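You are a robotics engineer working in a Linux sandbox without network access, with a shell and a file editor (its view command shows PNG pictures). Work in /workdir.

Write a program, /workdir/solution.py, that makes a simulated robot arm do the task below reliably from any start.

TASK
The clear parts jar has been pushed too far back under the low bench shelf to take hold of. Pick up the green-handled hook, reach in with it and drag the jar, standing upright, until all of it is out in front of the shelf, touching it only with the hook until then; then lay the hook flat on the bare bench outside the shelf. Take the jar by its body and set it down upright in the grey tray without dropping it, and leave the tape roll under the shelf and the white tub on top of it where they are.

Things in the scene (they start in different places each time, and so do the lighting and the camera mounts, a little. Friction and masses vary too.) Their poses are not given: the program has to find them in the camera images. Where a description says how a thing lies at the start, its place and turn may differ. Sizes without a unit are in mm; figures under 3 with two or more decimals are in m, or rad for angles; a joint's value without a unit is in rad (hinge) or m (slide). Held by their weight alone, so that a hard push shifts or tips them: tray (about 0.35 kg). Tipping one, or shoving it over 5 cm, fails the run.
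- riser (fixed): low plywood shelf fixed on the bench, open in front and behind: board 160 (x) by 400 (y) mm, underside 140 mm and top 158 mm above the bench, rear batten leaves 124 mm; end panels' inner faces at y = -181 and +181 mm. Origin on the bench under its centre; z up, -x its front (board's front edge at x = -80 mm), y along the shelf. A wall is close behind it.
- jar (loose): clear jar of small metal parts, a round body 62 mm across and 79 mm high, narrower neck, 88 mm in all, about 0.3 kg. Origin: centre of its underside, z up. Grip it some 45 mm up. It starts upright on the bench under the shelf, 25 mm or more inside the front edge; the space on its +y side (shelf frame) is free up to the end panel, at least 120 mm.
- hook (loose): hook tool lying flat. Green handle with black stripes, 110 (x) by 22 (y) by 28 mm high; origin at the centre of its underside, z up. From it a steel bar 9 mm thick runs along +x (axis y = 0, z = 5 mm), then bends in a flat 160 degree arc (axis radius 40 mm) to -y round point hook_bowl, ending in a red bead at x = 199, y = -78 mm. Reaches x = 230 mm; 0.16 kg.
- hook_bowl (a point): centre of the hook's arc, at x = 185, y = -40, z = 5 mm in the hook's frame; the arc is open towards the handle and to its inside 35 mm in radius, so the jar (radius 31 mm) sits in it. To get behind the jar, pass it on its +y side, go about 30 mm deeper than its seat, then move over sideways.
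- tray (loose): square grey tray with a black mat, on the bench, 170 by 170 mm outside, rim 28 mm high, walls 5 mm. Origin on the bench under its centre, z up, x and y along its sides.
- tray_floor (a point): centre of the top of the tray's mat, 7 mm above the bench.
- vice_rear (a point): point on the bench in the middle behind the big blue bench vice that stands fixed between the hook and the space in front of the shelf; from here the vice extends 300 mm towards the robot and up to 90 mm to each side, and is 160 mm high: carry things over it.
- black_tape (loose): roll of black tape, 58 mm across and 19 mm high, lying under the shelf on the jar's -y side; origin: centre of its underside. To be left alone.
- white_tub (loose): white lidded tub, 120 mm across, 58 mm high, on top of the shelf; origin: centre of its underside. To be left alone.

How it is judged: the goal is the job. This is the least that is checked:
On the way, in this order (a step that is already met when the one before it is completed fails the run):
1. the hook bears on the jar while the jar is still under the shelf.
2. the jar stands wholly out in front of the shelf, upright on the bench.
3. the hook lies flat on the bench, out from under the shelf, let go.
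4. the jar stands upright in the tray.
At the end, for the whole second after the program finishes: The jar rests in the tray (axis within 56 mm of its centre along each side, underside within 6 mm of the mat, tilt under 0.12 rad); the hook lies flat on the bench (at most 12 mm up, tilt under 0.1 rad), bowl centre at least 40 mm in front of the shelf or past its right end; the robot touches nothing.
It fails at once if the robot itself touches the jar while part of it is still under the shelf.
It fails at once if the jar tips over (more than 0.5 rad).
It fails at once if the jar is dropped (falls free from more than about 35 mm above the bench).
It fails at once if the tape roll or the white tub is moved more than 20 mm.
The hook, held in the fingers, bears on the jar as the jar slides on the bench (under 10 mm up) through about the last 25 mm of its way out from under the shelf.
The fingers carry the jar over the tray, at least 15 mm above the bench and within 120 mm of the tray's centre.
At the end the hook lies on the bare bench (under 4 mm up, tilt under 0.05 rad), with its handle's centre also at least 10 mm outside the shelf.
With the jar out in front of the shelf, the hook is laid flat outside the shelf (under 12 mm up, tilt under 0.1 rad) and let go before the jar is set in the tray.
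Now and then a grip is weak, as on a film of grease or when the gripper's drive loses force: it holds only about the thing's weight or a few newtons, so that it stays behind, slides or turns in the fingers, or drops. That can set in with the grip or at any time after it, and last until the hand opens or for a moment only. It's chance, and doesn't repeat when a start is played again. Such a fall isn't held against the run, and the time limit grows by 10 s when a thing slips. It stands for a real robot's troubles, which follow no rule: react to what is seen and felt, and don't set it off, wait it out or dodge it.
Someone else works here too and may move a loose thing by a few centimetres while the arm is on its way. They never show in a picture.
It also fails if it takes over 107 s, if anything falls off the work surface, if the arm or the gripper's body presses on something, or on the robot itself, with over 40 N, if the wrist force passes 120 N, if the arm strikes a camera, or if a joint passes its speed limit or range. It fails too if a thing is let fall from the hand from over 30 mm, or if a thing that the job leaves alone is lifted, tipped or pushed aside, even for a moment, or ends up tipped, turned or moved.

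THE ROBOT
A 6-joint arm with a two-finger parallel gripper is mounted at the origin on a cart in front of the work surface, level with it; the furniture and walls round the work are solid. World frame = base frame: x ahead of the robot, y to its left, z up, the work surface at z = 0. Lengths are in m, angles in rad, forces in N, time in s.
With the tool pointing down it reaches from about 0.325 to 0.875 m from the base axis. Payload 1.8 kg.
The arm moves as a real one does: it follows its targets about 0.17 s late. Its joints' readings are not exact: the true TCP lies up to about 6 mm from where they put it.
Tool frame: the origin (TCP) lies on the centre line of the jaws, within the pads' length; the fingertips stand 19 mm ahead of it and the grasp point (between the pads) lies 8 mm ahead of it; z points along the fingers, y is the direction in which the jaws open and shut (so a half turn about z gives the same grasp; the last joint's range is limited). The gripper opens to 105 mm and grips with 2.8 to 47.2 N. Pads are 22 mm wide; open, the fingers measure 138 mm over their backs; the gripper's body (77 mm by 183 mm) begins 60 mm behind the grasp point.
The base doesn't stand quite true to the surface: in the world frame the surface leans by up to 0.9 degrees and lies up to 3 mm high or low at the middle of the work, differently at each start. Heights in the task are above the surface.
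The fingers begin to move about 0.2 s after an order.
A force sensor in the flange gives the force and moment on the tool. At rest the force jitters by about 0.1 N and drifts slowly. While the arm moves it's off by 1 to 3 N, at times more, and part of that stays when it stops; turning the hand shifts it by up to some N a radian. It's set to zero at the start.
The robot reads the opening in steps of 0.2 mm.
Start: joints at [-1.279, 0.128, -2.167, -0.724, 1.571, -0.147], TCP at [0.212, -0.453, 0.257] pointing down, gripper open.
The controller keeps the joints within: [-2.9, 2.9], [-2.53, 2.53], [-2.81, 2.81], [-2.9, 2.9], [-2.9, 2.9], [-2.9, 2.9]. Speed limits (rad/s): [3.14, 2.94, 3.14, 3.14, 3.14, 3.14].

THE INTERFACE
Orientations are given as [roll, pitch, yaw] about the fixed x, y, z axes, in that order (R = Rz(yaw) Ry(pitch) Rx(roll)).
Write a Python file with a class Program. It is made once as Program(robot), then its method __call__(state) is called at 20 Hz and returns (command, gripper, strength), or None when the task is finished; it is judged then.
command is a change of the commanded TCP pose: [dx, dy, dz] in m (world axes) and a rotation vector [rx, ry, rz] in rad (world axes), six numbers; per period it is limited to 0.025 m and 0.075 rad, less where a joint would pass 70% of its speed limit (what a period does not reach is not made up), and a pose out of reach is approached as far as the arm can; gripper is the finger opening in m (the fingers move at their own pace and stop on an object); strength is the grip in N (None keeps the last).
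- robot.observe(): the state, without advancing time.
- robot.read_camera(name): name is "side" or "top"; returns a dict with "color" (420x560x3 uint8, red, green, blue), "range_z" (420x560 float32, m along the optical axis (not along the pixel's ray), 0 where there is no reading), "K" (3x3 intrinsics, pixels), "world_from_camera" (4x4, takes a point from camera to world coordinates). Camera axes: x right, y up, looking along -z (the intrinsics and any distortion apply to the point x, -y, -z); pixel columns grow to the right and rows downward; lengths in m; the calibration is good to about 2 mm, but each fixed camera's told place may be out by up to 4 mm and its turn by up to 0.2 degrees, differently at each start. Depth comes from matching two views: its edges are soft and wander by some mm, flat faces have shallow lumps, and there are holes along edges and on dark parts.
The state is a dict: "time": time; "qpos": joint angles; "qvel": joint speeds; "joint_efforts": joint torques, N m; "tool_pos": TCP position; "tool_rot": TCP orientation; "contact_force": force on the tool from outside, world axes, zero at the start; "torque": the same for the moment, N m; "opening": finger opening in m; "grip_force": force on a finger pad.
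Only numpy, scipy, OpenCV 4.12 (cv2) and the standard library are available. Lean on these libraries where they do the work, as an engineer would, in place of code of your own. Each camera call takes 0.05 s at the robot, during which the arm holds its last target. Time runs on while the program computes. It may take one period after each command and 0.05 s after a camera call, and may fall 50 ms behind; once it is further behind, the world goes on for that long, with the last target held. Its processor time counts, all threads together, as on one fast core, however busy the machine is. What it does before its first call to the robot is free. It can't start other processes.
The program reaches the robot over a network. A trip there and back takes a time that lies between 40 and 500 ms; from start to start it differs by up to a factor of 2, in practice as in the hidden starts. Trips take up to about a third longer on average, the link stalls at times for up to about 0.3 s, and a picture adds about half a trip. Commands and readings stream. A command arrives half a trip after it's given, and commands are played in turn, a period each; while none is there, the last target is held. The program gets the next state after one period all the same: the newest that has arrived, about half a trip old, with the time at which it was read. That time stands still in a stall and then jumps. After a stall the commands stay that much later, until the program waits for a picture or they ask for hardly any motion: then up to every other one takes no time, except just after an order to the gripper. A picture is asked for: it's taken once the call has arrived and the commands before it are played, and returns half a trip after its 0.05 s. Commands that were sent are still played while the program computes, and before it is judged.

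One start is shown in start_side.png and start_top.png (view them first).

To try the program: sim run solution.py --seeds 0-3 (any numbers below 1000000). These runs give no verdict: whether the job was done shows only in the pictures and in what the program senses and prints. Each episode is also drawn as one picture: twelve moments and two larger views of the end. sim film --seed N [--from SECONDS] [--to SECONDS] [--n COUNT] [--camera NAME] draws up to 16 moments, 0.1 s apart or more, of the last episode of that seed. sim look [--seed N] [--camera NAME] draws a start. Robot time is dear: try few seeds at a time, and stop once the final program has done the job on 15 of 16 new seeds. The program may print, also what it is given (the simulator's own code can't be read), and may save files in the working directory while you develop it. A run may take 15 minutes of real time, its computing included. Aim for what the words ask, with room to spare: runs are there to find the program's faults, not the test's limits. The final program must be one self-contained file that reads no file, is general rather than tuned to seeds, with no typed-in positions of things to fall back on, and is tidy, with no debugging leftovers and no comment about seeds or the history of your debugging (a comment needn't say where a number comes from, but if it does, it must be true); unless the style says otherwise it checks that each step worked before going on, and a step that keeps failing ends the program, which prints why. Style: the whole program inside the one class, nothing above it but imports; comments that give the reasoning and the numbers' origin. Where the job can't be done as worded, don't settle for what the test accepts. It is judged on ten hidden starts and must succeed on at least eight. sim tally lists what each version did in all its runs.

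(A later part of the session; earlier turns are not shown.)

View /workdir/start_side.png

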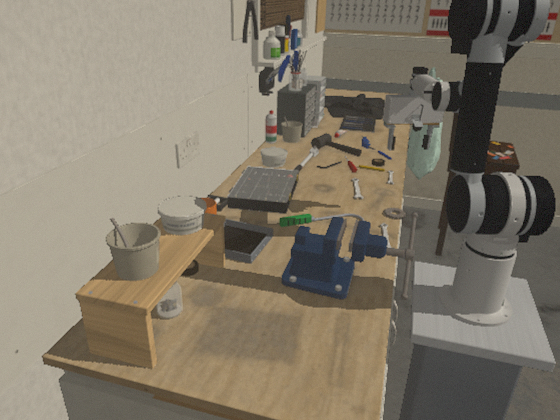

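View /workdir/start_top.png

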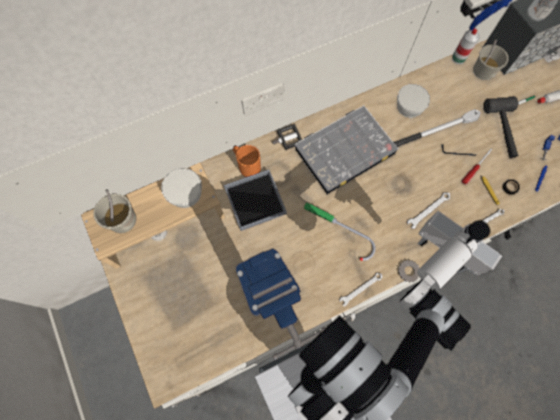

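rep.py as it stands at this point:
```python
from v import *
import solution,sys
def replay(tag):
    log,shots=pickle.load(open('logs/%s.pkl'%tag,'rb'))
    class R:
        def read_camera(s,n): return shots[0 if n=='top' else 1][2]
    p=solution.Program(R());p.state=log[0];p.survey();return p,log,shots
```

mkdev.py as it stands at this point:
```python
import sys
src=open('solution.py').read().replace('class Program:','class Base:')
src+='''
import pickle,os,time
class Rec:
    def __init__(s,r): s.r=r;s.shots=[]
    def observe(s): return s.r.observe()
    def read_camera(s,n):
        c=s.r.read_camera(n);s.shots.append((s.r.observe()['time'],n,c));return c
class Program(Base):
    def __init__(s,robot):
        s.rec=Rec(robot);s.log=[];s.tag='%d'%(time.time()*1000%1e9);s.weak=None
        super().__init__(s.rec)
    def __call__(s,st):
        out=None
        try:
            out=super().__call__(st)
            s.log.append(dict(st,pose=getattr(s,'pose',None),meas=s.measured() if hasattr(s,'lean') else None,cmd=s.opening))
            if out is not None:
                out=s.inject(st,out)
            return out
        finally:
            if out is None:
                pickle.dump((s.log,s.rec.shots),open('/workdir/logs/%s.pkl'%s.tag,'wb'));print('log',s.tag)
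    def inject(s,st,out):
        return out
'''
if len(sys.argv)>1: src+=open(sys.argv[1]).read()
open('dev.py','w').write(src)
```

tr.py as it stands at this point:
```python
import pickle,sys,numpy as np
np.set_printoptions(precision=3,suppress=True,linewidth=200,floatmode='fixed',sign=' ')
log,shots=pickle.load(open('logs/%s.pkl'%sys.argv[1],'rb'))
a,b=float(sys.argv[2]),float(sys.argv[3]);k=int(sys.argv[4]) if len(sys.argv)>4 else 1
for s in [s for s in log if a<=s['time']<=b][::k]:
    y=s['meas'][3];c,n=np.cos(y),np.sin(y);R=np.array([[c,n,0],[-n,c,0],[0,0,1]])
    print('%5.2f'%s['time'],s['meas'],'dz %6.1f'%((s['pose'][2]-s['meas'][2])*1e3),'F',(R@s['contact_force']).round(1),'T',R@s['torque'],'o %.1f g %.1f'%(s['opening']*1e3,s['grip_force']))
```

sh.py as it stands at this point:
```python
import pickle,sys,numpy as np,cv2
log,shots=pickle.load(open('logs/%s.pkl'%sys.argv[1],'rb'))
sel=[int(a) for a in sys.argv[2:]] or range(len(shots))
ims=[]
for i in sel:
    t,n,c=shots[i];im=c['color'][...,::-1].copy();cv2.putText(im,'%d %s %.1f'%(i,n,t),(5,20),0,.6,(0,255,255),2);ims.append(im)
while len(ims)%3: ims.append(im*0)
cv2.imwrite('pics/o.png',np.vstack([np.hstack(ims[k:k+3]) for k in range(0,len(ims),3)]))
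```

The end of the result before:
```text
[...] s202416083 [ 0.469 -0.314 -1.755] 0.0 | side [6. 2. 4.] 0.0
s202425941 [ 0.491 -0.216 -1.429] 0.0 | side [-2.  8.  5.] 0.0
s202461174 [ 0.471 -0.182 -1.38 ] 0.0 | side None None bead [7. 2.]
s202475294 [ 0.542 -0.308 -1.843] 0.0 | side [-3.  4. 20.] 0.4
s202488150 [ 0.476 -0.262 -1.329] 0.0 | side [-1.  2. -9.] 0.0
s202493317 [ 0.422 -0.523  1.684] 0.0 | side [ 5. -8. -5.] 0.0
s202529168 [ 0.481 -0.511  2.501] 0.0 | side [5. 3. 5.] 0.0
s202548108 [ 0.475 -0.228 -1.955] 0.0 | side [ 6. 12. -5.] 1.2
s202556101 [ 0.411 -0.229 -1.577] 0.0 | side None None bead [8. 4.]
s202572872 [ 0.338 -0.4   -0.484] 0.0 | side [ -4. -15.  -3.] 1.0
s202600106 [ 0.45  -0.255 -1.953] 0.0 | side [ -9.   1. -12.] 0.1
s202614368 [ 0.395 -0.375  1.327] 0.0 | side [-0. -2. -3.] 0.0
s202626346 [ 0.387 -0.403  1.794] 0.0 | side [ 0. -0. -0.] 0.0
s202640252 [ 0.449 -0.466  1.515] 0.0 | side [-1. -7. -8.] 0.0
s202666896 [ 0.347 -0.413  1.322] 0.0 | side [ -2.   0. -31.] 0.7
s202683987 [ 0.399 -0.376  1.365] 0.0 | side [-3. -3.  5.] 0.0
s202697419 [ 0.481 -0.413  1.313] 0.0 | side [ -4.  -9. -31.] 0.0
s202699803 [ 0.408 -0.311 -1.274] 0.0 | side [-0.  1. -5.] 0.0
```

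```bash
cd /workdir; python3 - <<'E'
t=open('inj.py').read();t=t[t.index('    def inject'):].replace('0.032','0.023').replace('0.068','0.064')
open('inj.py','w').write(open('dbg.py').read()+t)
E
cat > scen.txt <<'E'
dragging;s.inside(s.shelf,s.pose)[0]<-0.2 and y<s.jar[1]+0.07;weak;999
carrying the jar;y<0.08;drop;8
carrying the jar;y<s.tray[1]+0.17;drop;8
carrying the hook;y>-0.1;drop;8
carrying the hook;y>0.1;drop;8
dragging;s.inside(s.shelf,s.pose)[0]>-0.14;weak;999
E
rm -f logs/lock*; python3 mkdev.py inj.py; sim run dev.py --seeds 20-25 | grep -v " tray \["
```

```text
seed 20: ran (85.52 s, 1.96 s of it while the program computed)
  peaks (forces smoothed over 0.04 s; joint_speed as a share of its limit): {'wrist_N': 26.43, 'joint_speed': 0.41}; upsets: ['hook was moved 26 mm at 1.5 s']
  printed:
    [  0.0 s]  shelf [0.738 0.127 0.03 ] hook [ 0.451 -0.471  2.341] jar [0.736 0.143]
    SCEN carrying the jar;y<0.08;drop;8
    [  3.2 s]  hook True [ 0.438 -0.454  2.35 ]
    [  4.6 s]  hook True [ 0.438 -0.455  2.348]
    [ 17.5 s]  touch 0.0326 lowest 0.0140
    [ 17.8 s]  jar True [0.737 0.142] shelf-frame [-0.001  0.015] 
    [ 17.8 s] carrying the hook: the hook has moved in the hand
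    [ 19.7 s]  touch 0.0326 lowest 0.0160
    [ 22.1 s]  jar True [0.737 0.144] shelf-frame [-0.     0.017] 
    [ 22.1 s]  hook True [0.415 0.267 0.012]
    [ 26.4 s]  hook True [0.415 0.267 0.01 ]
    [ 32.1 s]  jar True [0.736 0.14 ] shelf-frame [-0.002  0.013] 
    [ 39.5 s]  jar True [0.572 0.196] shelf-frame [-0.164  0.074] 
    [ 44.4 s]  touch 0.0293 lowest 0.0180
    [ 47.8 s]  hook True [0.369 0.325 0.034]
    [ 47.8 s]  jar True [0.571 0.196] shelf-frame [-0.165  0.074] 
    [ 52.8 s] INJECT
    [ 53.0 s]  (grip 2.8)
    [ 54.6 s] carrying the jar: it has slipped out of the fingers
    [ 57.0 s]  jar True [ 0.521 -0.045] shelf-frame [-0.222 -0.166] 
    [ 57.0 s]  hook True [0.37  0.325 0.031]
    [ 58.8 s]  hook True [0.369 0.325 0.034]
    [ 58.8 s]  jar True [ 0.521 -0.046] shelf-frame [-0.222 -0.167] 
    [ 61.7 s] picking up the jar: the fingers closed to 87 mm
    [ 64.0 s]  jar True [ 0.519 -0.036] shelf-frame [-0.224 -0.157] 
    [ 64.0 s]  hook True [0.37  0.326 0.032]
    [ 65.6 s]  hook True [0.369 0.325 0.034]
    [ 65.6 s]  jar True [ 0.518 -0.037] shelf-frame [-0.224 -0.158] 
    [ 68.5 s] picking up the jar: the fingers closed to 86 mm
    [ 70.8 s]  jar True [ 0.53 -0.04] shelf-frame [-0.213 -0.161] 
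    [ 70.8 s]  hook True [0.37  0.325 0.033]
    [ 72.4 s]  hook True [0.369 0.325 0.036]
    [ 72.4 s]  jar True [ 0.534 -0.04 ] shelf-frame [-0.209 -0.161] 
    [ 75.4 s] picking up the jar: the fingers closed to 82 mm
    [ 77.6 s]  jar True [ 0.533 -0.037] shelf-frame [-0.21  -0.158] 
    [ 77.6 s]  hook True [0.37  0.326 0.03 ]
    [ 79.4 s]  hook True [0.37  0.325 0.032]
    [ 79.4 s]  jar True [ 0.53  -0.038] shelf-frame [-0.213 -0.159] 
    [ 82.3 s] picking up the jar: the fingers closed to 84 mm
    [ 84.0 s] giving up: picking up the jar failed 4 times
    log 220877868
seed 21: ran (68.63 s, 0.99 s of it while the program computed)
  peaks (forces smoothed over 0.04 s; joint_speed as a share of its limit): {'wrist_N': 25.81, 'joint_speed': 0.39}
  printed:
    [  0.0 s]  shelf [ 0.668  0.151 -0.068] hook [ 0.446 -0.301 -1.798] jar [0.666 0.181]
    SCEN dragging;s.inside(s.shelf,s.pose)[0]<-0.2 and y<s.jar[1]+0.07;weak;999
    [  3.7 s]  hook True [ 0.443 -0.3   -1.802]
    [ 16.0 s]  touch 0.0297 lowest 0.0140
    [ 16.3 s]  jar True [0.666 0.184] shelf-frame [-0.004  0.033] 
    [ 16.3 s]  grip [0.025 0.   ] -> [0.027 0.003] flip 0.0
    [ 19.1 s]  jar True [0.666 0.182] shelf-frame [-0.004  0.031] 
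    [ 23.2 s] INJECT
    [ 23.6 s]  (grip 2.8)
    [ 24.3 s] dragging the jar: the grip has gone weak
    [ 26.7 s]  touch 0.0293 lowest 0.0160
    [ 29.5 s]  jar True [0.62  0.191] shelf-frame [-0.05   0.037] 
    [ 29.5 s]  hook True [ 0.457  0.244 -0.087]
    [ 31.5 s]  hook True [ 0.458  0.244 -0.092]
    [ 37.9 s]  jar True [0.508 0.213] shelf-frame [-0.164  0.051] 
    [ 42.9 s]  touch 0.0295 lowest 0.0180
    [ 46.7 s]  hook True [ 0.325  0.373 -0.084]
    [ 46.7 s]  jar True [0.506 0.211] shelf-frame [-0.165  0.05 ] 
    [ 62.2 s]  touch 0.0641 lowest 0.0500
    [ 67.1 s]  jar True [ 0.615 -0.157] shelf-frame [-0.032 -0.31 ] 
    [ 67.1 s] done: the jar stands in the tray and the hook lies on the bench
    log 220877843
seed 22: ran (21.11 s, 0.59 s of it while the program computed)
  peaks (forces smoothed over 0.04 s; joint_speed as a share of its limit): {'wrist_N': 3.28, 'joint_speed': 0.44}
  printed:
    [  0.0 s]  shelf [0.672 0.248 0.03 ] hook [ 0.446 -0.457  1.902] jar [0.663 0.282]
    SCEN carrying the hook;y>-0.1;drop;8
    [  4.6 s]  hook True [ 0.446 -0.458  1.899]
    [ 12.5 s] INJECT
    [ 12.8 s]  (grip 2.8)
    [ 14.4 s] carrying the hook: it has slipped out of the fingers
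    [ 16.0 s]  jar True [0.664 0.283] shelf-frame [-0.007  0.035] 
    [ 16.0 s]  hook False [ 0.351  0.112 -0.993]
    [ 19.6 s]  jar True [0.663 0.28 ] shelf-frame [-0.009  0.032] 
    [ 19.6 s]  hook False [ 0.351  0.112 -0.993]
    [ 19.6 s] giving up: the hook's bead is not to be seen
    log 220877824
seed 23: ran (69.34 s, 1.06 s of it while the program computed)
  peaks (forces smoothed over 0.04 s; joint_speed as a share of its limit): {'wrist_N': 25.84, 'joint_speed': 0.37}; upsets: ['hook was moved 27 mm at 1.9 s']
  printed:
    [  0.0 s]  shelf [ 0.746  0.216 -0.063] hook [ 0.425 -0.213 -0.944] jar [0.744 0.235]
    SCEN carrying the jar;y<s.tray[1]+0.17;drop;8
    [  3.9 s]  hook True [ 0.449 -0.198 -0.952]
    [  5.5 s]  hook True [ 0.45  -0.198 -0.957]
    [ 17.1 s]  touch 0.0285 lowest 0.0140
    [ 17.4 s]  jar True [0.745 0.235] shelf-frame [-0.002  0.019] 
    [ 17.4 s]  grip [0.023 0.   ] -> [0.027 0.004] flip 0.0
    [ 20.2 s]  jar True [0.744 0.235] shelf-frame [-0.003  0.019] 
    [ 27.5 s]  jar True [0.583 0.232] shelf-frame [-0.164  0.006] 
    [ 32.7 s]  touch 0.0286 lowest 0.0185
    [ 36.2 s]  hook True [ 0.396  0.384 -0.06 ]
    [ 36.2 s]  jar True [0.581 0.233] shelf-frame [-0.166  0.006] 
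    [ 42.3 s] INJECT
    [ 42.7 s]  (grip 2.8)
    [ 44.2 s] carrying the jar: it has slipped out of the fingers
    [ 47.0 s]  jar True [ 0.571 -0.03 ] shelf-frame [-0.16  -0.257] 
    [ 47.0 s]  hook True [ 0.396  0.384 -0.059]
    [ 49.1 s]  hook True [ 0.395  0.384 -0.056]
    [ 49.1 s]  jar True [ 0.571 -0.029] shelf-frame [-0.16  -0.255] 
    [ 53.0 s]  (grip 40.0)
    [ 63.1 s]  touch 0.0648 lowest 0.0500
    [ 67.8 s]  jar True [ 0.599 -0.192] shelf-frame [-0.122 -0.417] 
    [ 67.8 s] done: the jar stands in the tray and the hook lies on the bench
    log 220877828
seed 24: ran (21.79 s, 0.74 s of it while the program computed)
  peaks (forces smoothed over 0.04 s; joint_speed as a share of its limit): {'wrist_N': 3.08, 'joint_speed': 0.36}; upsets: ['hook was moved 35 mm at 2.1 s']
  printed:
    [  0.0 s]  shelf [0.695 0.259 0.012] hook [ 0.442 -0.185 -1.09 ] jar [0.69  0.238]
    SCEN carrying the hook;y>0.1;drop;8
    [  3.9 s]  hook True [ 0.417 -0.206 -1.107]
    [  5.6 s]  hook True [ 0.419 -0.206 -1.117]
    [ 11.8 s] INJECT
    [ 12.1 s]  (grip 2.4)
    [ 13.8 s] carrying the hook: it has slipped out of the fingers
    [ 15.7 s]  jar True [0.689 0.236] shelf-frame [-0.007 -0.024] 
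    [ 15.7 s]  hook False [ 0.364  0.301 -0.471]
    [ 20.2 s]  jar True [0.69  0.236] shelf-frame [-0.006 -0.023] 
    [ 20.2 s]  hook False [ 0.364  0.301 -0.471]
    [ 20.2 s] giving up: the hook has rolled over, and this program cannot right it
    log 220914325
seed 25: ran (58.73 s, 0.78 s of it while the program computed)
  peaks (forces smoothed over 0.04 s; joint_speed as a share of its limit): {'wrist_N': 27.08, 'joint_speed': 0.43}
  printed:
    [  0.0 s]  shelf [ 0.707  0.247 -0.019] hook [ 0.347 -0.318  0.759] jar [0.681 0.213]
    SCEN dragging;s.inside(s.shelf,s.pose)[0]>-0.14;weak;999
    [  4.4 s]  hook True [ 0.347 -0.319  0.756]
    [ 17.8 s]  touch 0.0287 lowest 0.0140
    [ 18.2 s]  jar True [0.68  0.212] shelf-frame [-0.025 -0.035] 
    [ 18.2 s]  grip [0.027 0.   ] -> [0.021 0.002] flip 0.0
    [ 20.7 s]  jar True [0.681 0.213] shelf-frame [-0.025 -0.035] 
    [ 27.6 s]  jar True [0.54  0.217] shelf-frame [-0.166 -0.033] 
    [ 32.8 s]  touch 0.0287 lowest 0.0187
    [ 36.7 s]  hook True [ 0.346  0.362 -0.02 ]
    [ 36.7 s]  jar True [0.539 0.217] shelf-frame [-0.166 -0.033] 
    [ 52.0 s]  touch 0.0636 lowest 0.0500
    [ 57.1 s]  jar True [ 0.652 -0.072] shelf-frame [-0.048 -0.32 ] 
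    [ 57.1 s] done: the jar stands in the tray and the hook lies on the bench
    log 220952186
seed 20 drawn, picture: /workdir/pics/film_72_20.png
seed 21 drawn, picture: /workdir/pics/film_72_21.png
seed 22 drawn, picture: /workdir/pics/film_72_22.png
seed 23 drawn, picture: /workdir/pics/film_72_23.png
seed 24 drawn, picture: /workdir/pics/film_72_24.png
seed 25 drawn, picture: /workdir/pics/film_72_25.png
6 run
```

View /workdir/pics/film_72_20.png

```bash
cd /workdir; python3 - <<'E'
from rep import *
rows=[]
for tag,k in(('220877824',None),('220914325',None),('220877868',(4,6))):
    log,shots=pickle.load(open('logs/%s.pkl'%tag,'rb'))
    if k: a,b=shots[k[0]+2][2],shots[k[1]+2][2]; print([(i,s[1],round(s[0],1)) for i,s in enumerate(shots)]);rows.append(np.hstack([c['color'][200:420,130:430,::-1] for c in(a,b)]));continue
    rows.append(np.hstack([shots[-2][2]['color'][200:420,100:400,::-1],shots[-1][2]['color'][200:420,130:430,::-1]]))
cv2.imwrite('pics/o.png',cv2.resize(np.vstack(rows),None,fx=2.5,fy=2.5,interpolation=2))
p,log,shots=replay('220877868')
t,n,c=shots[6];v=p.view(n,c);st=min(log,key=lambda s:abs(s['time']-t));print(st['meas'],p.at_height(v,p.red_dots(v)[0],.005)[-2:])
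E
python3 tr.py 220877868 6 18 6; sim film --seed 20 --from 52.6 --to 54.2 --n 12
```

View /workdir/pics/o.png

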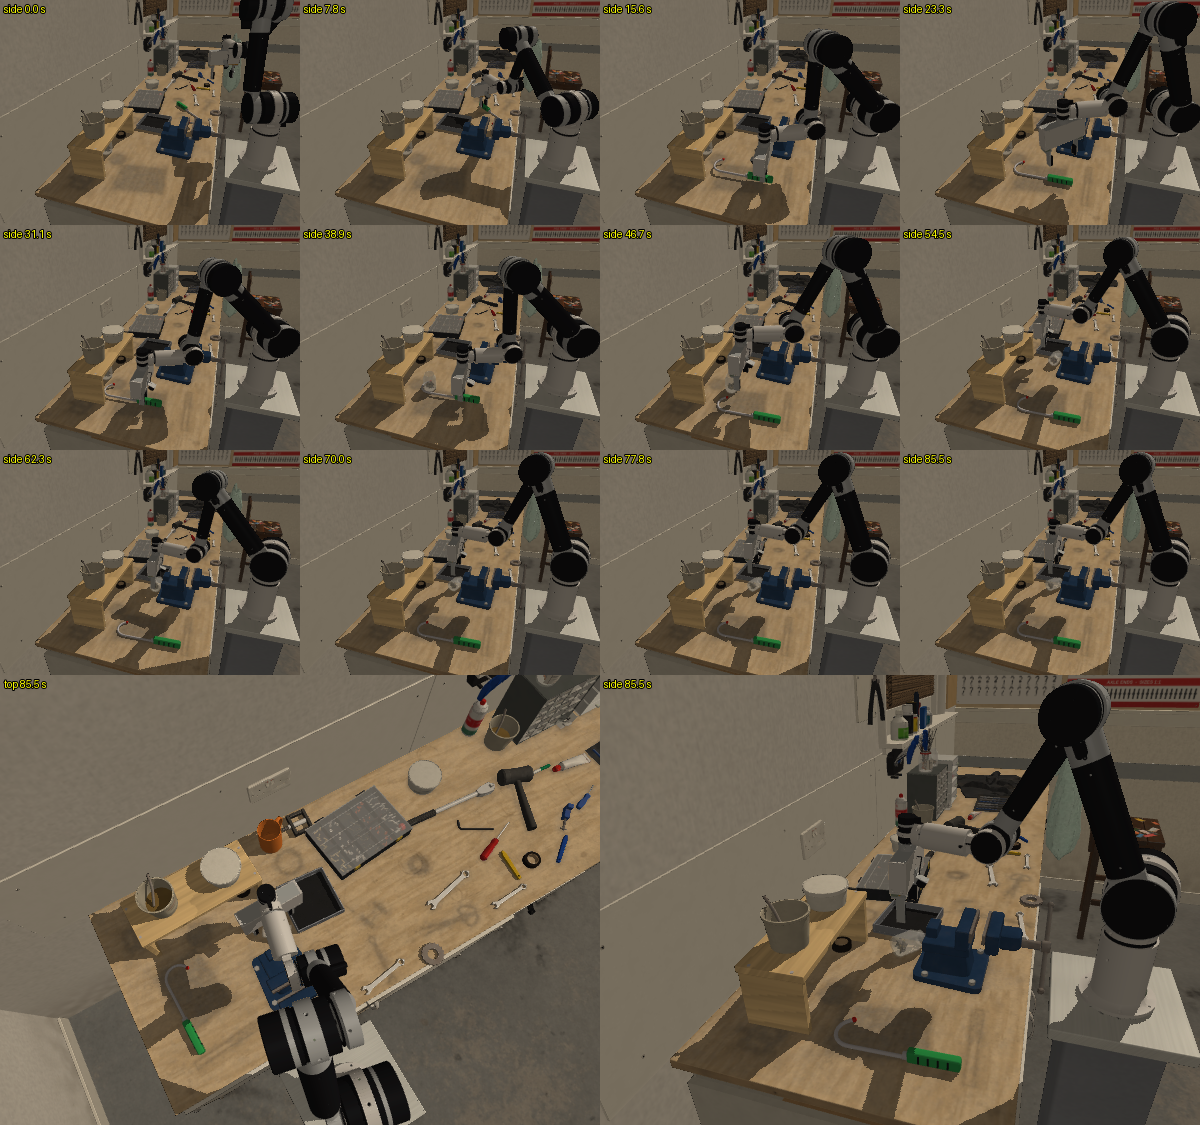

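```text
[(0, 'top', 0.2), (1, 'side', 0.5), (2, 'top', 2.9), (3, 'side', 3.2), (4, 'top', 4.3), (5, 'side', 4.6), (6, 'side', 17.8), (7, 'top', 21.8), (8, 'side', 22.1), (9, 'top', 26.1), (10, 'side', 26.4), (11, 'side', 32.1), (12, 'side', 39.5), (13, 'top', 47.6), (14, 'side', 47.8), (15, 'top', 56.7), (16, 'side', 57.0), (17, 'top', 58.5), (18, 'side', 58.8), (19, 'top', 63.8), (20, 'side', 64.0), (21, 'top', 65.4), (22, 'side', 65.6), (23, 'top', 70.6), (24, 'side', 70.8), (25, 'top', 72.1), (26, 'side', 72.4), (27, 'top', 77.4), (28, 'side', 77.6), (29, 'top', 79.0), (30, 'side', 79.4)]
[0.3973 0.2702 0.0339 3.1717] [[-0.2419 -1.2142]
 [ 0.6221  0.1862]]
 6.03 [ 0.441 -0.456  0.034 -0.790] dz   -7.7 F [-1.100 -2.300 -0.100] T [-0.016  0.030  0.003] o 104.9 g 0.0
 6.33 [ 0.441 -0.456  0.027 -0.790] dz   -0.8 F [-0.700 -2.000  0.300] T [-0.033  0.012 -0.007] o 104.9 g 0.0
 6.63 [ 0.441 -0.457  0.027 -0.790] dz   -1.1 F [-1.100 -1.900  0.300] T [-0.017  0.016  0.010] o 104.9 g 0.0
 6.92 [ 0.441 -0.457  0.027 -0.790] dz   -1.1 F [-1.000 -1.700  0.500] T [-0.022  0.024 -0.006] o 60.7 g 0.0
 7.23 [ 0.441 -0.457  0.027 -0.790] dz   -1.1 F [-1.100 -1.700  0.300] T [ 0.010  0.057  0.004] o 21.7 g 45.0
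 7.53 [ 0.441 -0.457  0.027 -0.790] dz    3.5 F [-0.900 -1.500  0.700] T [-0.010  0.043  0.003] o 21.7 g 45.0
 7.82 [ 0.441 -0.457  0.027 -0.790] dz   26.7 F [-0.400 -1.700 -0.600] T [-0.001 -0.008 -0.003] o 21.7 g 45.0
 8.13 [ 0.443 -0.459  0.054 -0.790] dz    2.2 F [-0.900 -1.600 -0.800] T [-0.003 -0.045  0.006] o 21.7 g 45.0
 8.41 [ 0.441 -0.458  0.057 -0.792] dz    0.8 F [-0.500 -1.800 -1.700] T [-0.020 -0.038 -0.007] o 21.7 g 45.0
 8.72 [ 0.440 -0.457  0.057 -0.792] dz   37.7 F [-1.200 -1.800 -2.200] T [-0.014 -0.039 -0.005] o 21.7 g 45.0
 9.02 [ 0.439 -0.456  0.087 -0.724] dz    8.8 F [-1.300 -2.100 -1.600] T [-0.008 -0.053 -0.003] o 21.7 g 45.0
 9.29 [ 0.434 -0.440  0.097 -0.432] dz   -0.8 F [-2.200 -2.600 -2.000] T [-0.020 -0.007 -0.014] o 21.7 g 45.0
 9.63 [ 0.432 -0.416  0.096 -0.019] dz   -0.3 F [-4.600 -4.600 -1.300] T [-0.048 -0.021 -0.063] o 21.7 g 45.0
 9.93 [ 0.431 -0.395  0.096  0.356] dz   -0.2 F [-6.200 -4.400 -1.700] T [-0.035 -0.013 -0.112] o 21.7 g 45.0
10.22 [ 0.430 -0.374  0.096  0.724] dz   -0.2 F [-8.300 -3.900 -1.700] T [-0.034  0.008 -0.144] o 21.7 g 45.0
10.53 [ 0.428 -0.351  0.096  1.125] dz   -0.2 F [-10.900  -3.100  -2.000] T [-0.018  0.013 -0.190] o 21.7 g 45.0
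10.83 [ 0.427 -0.328  0.096  1.526] dz   -0.2 F [-11.000  -0.300  -1.300] T [-0.008  0.028 -0.236] o 21.7 g 45.0
11.13 [ 0.426 -0.308  0.096  1.858] dz   16.5 F [-10.700   1.500  -1.800] T [-0.001 -0.015 -0.224] o 21.7 g 45.0
11.42 [ 0.428 -0.304  0.101  1.932] dz   99.1 F [-12.900   1.600  -1.300] T [-0.031  0.124 -0.225] o 21.7 g 45.0
11.72 [ 0.426 -0.297  0.168  1.941] dz   43.3 F [-12.800   1.700  -1.600] T [ 0.011  0.123 -0.239] o 21.7 g 45.0
12.02 [ 0.418 -0.237  0.214  1.938] dz   -3.0 F [-12.100   3.000  -1.100] T [ 0.024  0.047 -0.260] o 21.7 g 45.0
12.33 [ 0.394 -0.125  0.212  1.938] dz   -1.2 F [-12.100   2.400  -1.200] T [ 0.008  0.027 -0.242] o 21.7 g 45.0
12.63 [ 0.377 -0.019  0.213  1.976] dz   -2.0 F [-11.200   2.700  -1.600] T [ 0.067  0.005 -0.275] o 21.7 g 45.0
12.93 [ 0.377  0.083  0.213  2.257] dz   -9.3 F [-10.900   3.900  -0.500] T [ 0.041  0.008 -0.255] o 21.7 g 45.0
13.23 [ 0.389  0.190  0.211  2.653] dz  -67.0 F [-9.200  5.400 -0.200] T [-0.003 -0.028 -0.241] o 21.7 g 45.0
13.47 [ 0.393  0.242  0.185  2.952] dz -128.3 F [-8.300  6.700 -0.100] T [-0.006 -0.008 -0.204] o 21.7 g 45.0
13.81 [ 0.399  0.268  0.100  3.158] dz  -51.5 F [-7.600  6.400 -1.700] T [ 0.012 -0.023 -0.182] o 21.7 g 45.0
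14.13 [ 0.395  0.267  0.052  3.168] dz   -3.6 F [-7.100  6.400 -1.300] T [ 0.049 -0.013 -0.174] o 21.7 g 45.0
14.43 [ 0.395  0.269  0.050  3.171] dz   -2.4 F [-7.100  6.500 -1.200] T [ 0.033 -0.022 -0.203] o 21.7 g 45.0
14.72 [ 0.395  0.269  0.049  3.171] dz   -1.8 F [-7.000  6.700 -1.200] T [ 0.043 -0.002 -0.186] o 21.7 g 45.0
15.03 [ 0.396  0.269  0.049  3.171] dz   -4.4 F [-7.000  7.000 -1.300] T [ 0.047 -0.012 -0.184] o 21.7 g 45.0
15.32 [ 0.396  0.269  0.046  3.171] dz   -4.2 F [-6.600  6.400 -1.000] T [ 0.047 -0.007 -0.195] o 21.7 g 45.0
15.62 [ 0.396  0.269  0.043  3.172] dz   -4.2 F [-6.200  6.900 -1.300] T [ 0.037 -0.021 -0.172] o 21.7 g 45.0
15.93 [ 0.396  0.269  0.041  3.172] dz   -4.3 F [-6.700  6.600 -1.000] T [ 0.031 -0.001 -0.184] o 21.7 g 45.0
16.23 [ 0.396  0.269  0.038  3.172] dz   -4.3 F [-7.100  6.500 -1.000] T [ 0.046 -0.011 -0.184] o 21.7 g 45.0
16.52 [ 0.396  0.269  0.035  3.172] dz   -4.3 F [-6.500  7.000 -1.100] T [ 0.050 -0.024 -0.171] o 21.7 g 45.0
16.80 [ 0.396  0.269  0.033  3.172] dz   -4.5 F [-7.000  6.600 -1.000] T [ 0.040 -0.015 -0.195] o 21.7 g 45.0
17.12 [ 0.396  0.270  0.030  3.172] dz    2.1 F [-4.800  8.000  8.200] T [ 0.226 -0.663 -0.172] o 21.7 g 45.0
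17.43 [ 0.397  0.270  0.031  3.172] dz    1.8 F [-6.400  6.200  4.700] T [-0.142 -0.197 -0.208] o 21.7 g 45.0
picture: /workdir/pics/part_0_20.png
```

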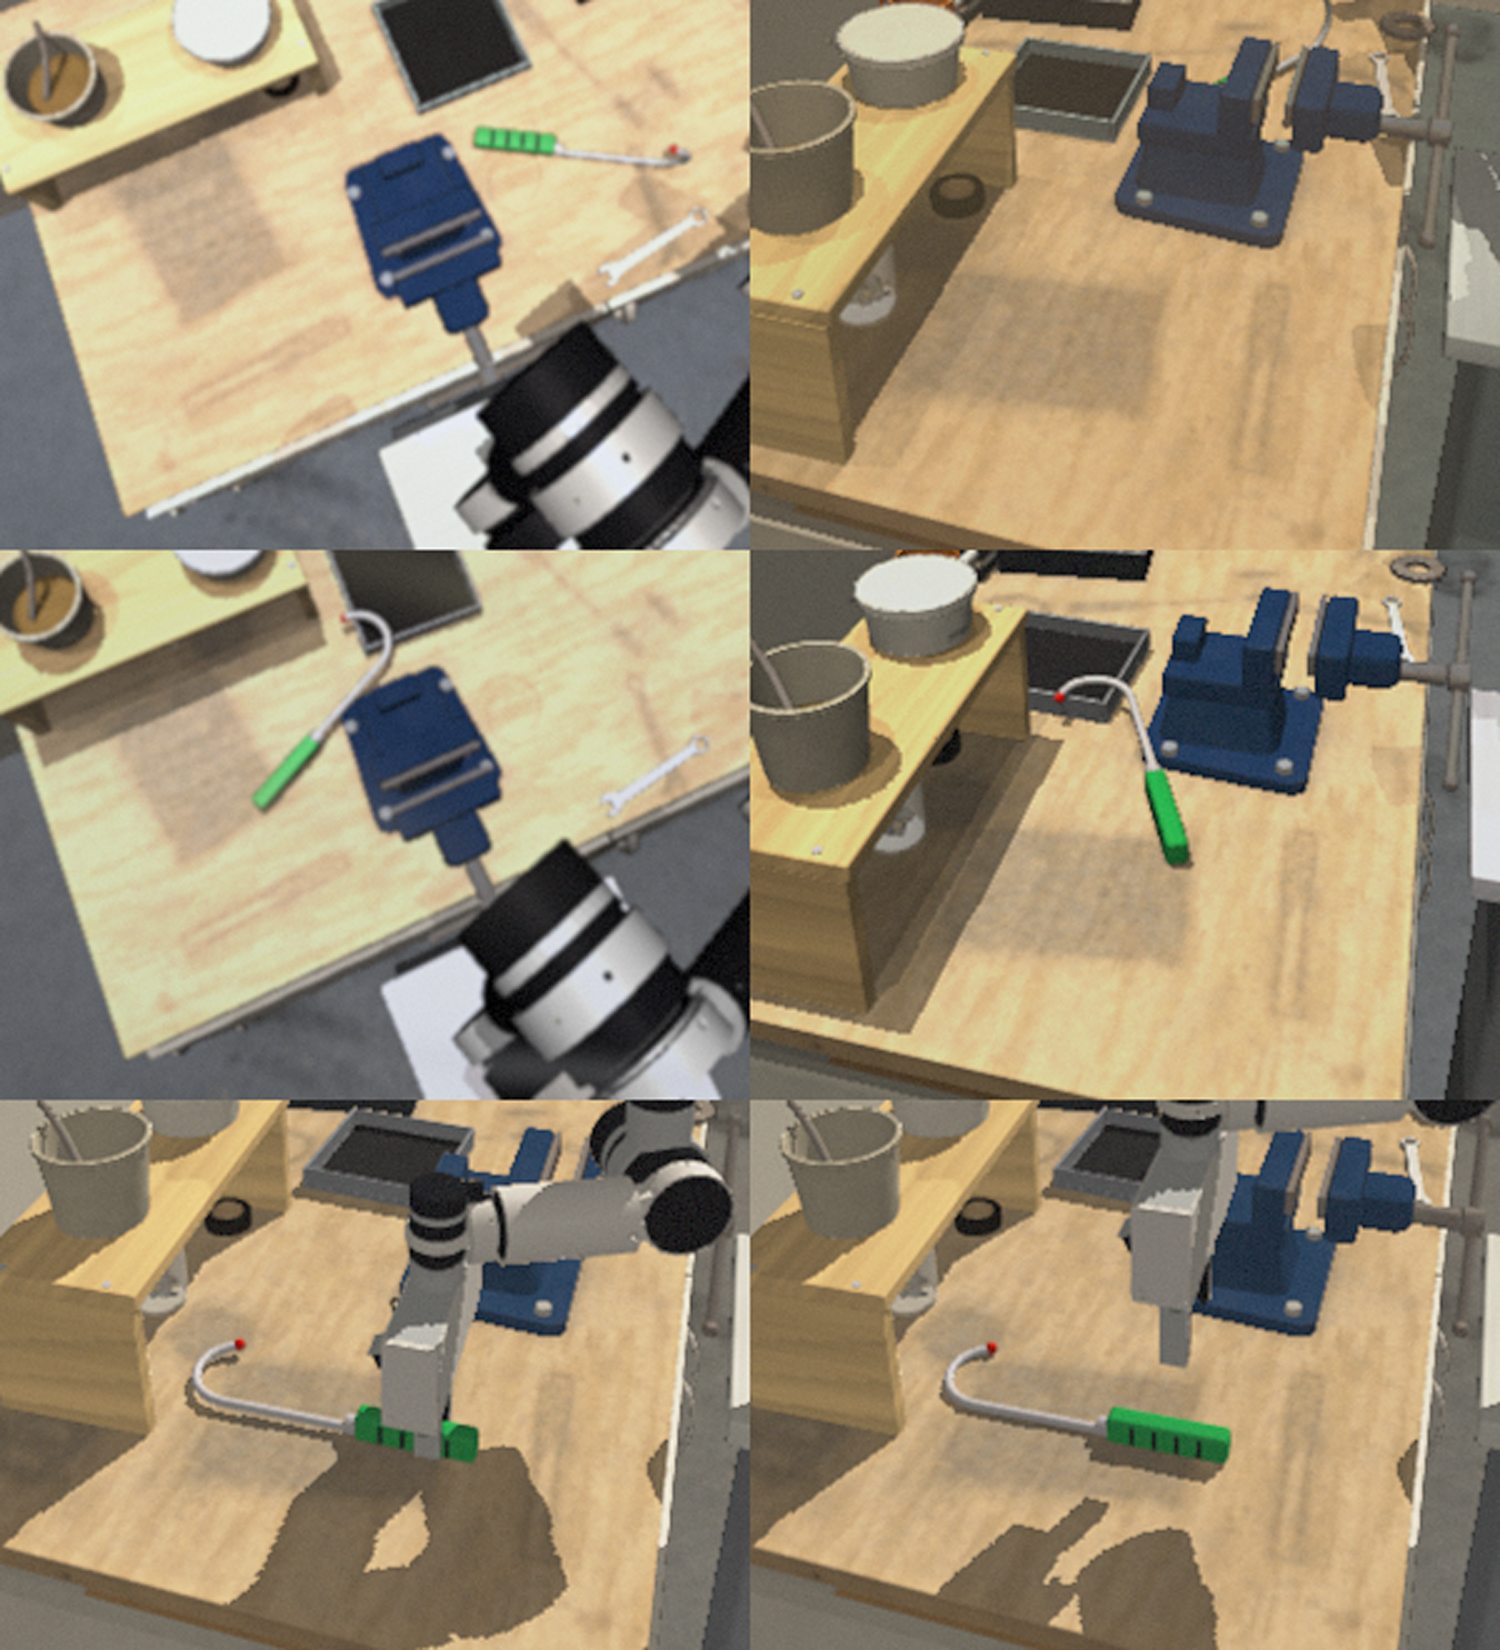

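```bash
cd /workdir; cat > t7.py <<'E'
from rep import *
import glob
from scipy.optimize import least_squares
for f in sorted(glob.glob('logs/22*.pkl'))[5:]:
    p,log,shots=replay(f[5:-4]);o=f[5:-4]
    for i,(t,n,c) in enumerate(shots):
        if n!='side' or i<4 or 'meas' not in log[-1]: continue
        st=min(log,key=lambda s:abs(s['time']-t));m=st['meas']
        if not(abs(m[2]-.125)<.006 and st['cmd']>.1 and m[1]>0.1) and not (m[2]<.037 and 'stage' not in o): continue
        v=p.view(n,c);P=v.points[v.valid];L=np.c_[p.inside(m[[0,1,3]],P),P[:,2]-m[2]]
        k=(p.box_distance(L[:,:2],[.022,.0915])<.02)&(L[:,2]>.09)&(L[:,2]<.14)
        r=least_squares(lambda d:p.box_distance(L[k,:2]-d,[.022,.0915]),[0,0],loss='cauchy',f_scale=.003)
        e=p.turned(r.x,m[3])*1e3
        if m[2]<.037:
            flip=np.pi*(m[3]>2);h=np.array([m[0],m[1],m[3]-flip]);b=p.bead_shift([v],h)
            o+=' stage body %s bead_y %.0f'%(e.round(),b[1]*1e3)
        else:
            j=p.find_jar_wall(v,p.inside(p.shelf,m),[.05,.05]);o+=' | hover body %s jar-hand %s n %d'%(e.round(),((j-m[:2])*1e3).round(),k.sum());break
    print(o)
E
python3 t7.py
```

```text
220077364
220082704 stage body [0. 2.] bead_y -2
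220083073 stage body [3. 3.] bead_y 2 | hover body [1. 4.] jar-hand [-0.  3.] n 1172
220583757 stage body [-2. -0.] bead_y -1 | hover body [-2.  0.] jar-hand [-2. -2.] n 1129
220583759 stage body [ 2. -4.] bead_y -10 | hover body [ 1. -4.] jar-hand [ -3. -10.] n 1024
220583865 stage body [ 2. -1.] bead_y -21 | hover body [ 3. -1.] jar-hand [ 1. -3.] n 882
220649762 stage body [0. 3.] bead_y 0 | hover body [-2.  3.] jar-hand [-0. -0.] n 1093
220660659 stage body [ 2. -6.] bead_y -13 | hover body [ 1. -5.] jar-hand [  4. -10.] n 877
220664560 stage body [2. 0.] bead_y -13 | hover body [-1.  2.] jar-hand [  3. -12.] n 933
220676338 stage body [ 1. -1.] bead_y -4 | hover body [-1. -0.] jar-hand [ 2. -5.] n 914
220877824
220877828 stage body [ 1. -4.] bead_y -4 | hover body [ 2. -5.] jar-hand [-4. -2.] n 1157
220877843 stage body [-6.  1.] bead_y -3 | hover body [-6.  2.] jar-hand [-3. -3.] n 1085
220877868 stage body [ 6. -3.] bead_y -13 | hover body [ 5. -3.] jar-hand [-1.  1.] n 909
220914325
220952186 stage body [-1.  1.] bead_y -2 | hover body [-2.  1.] jar-hand [ 3. -2.] n 994
```

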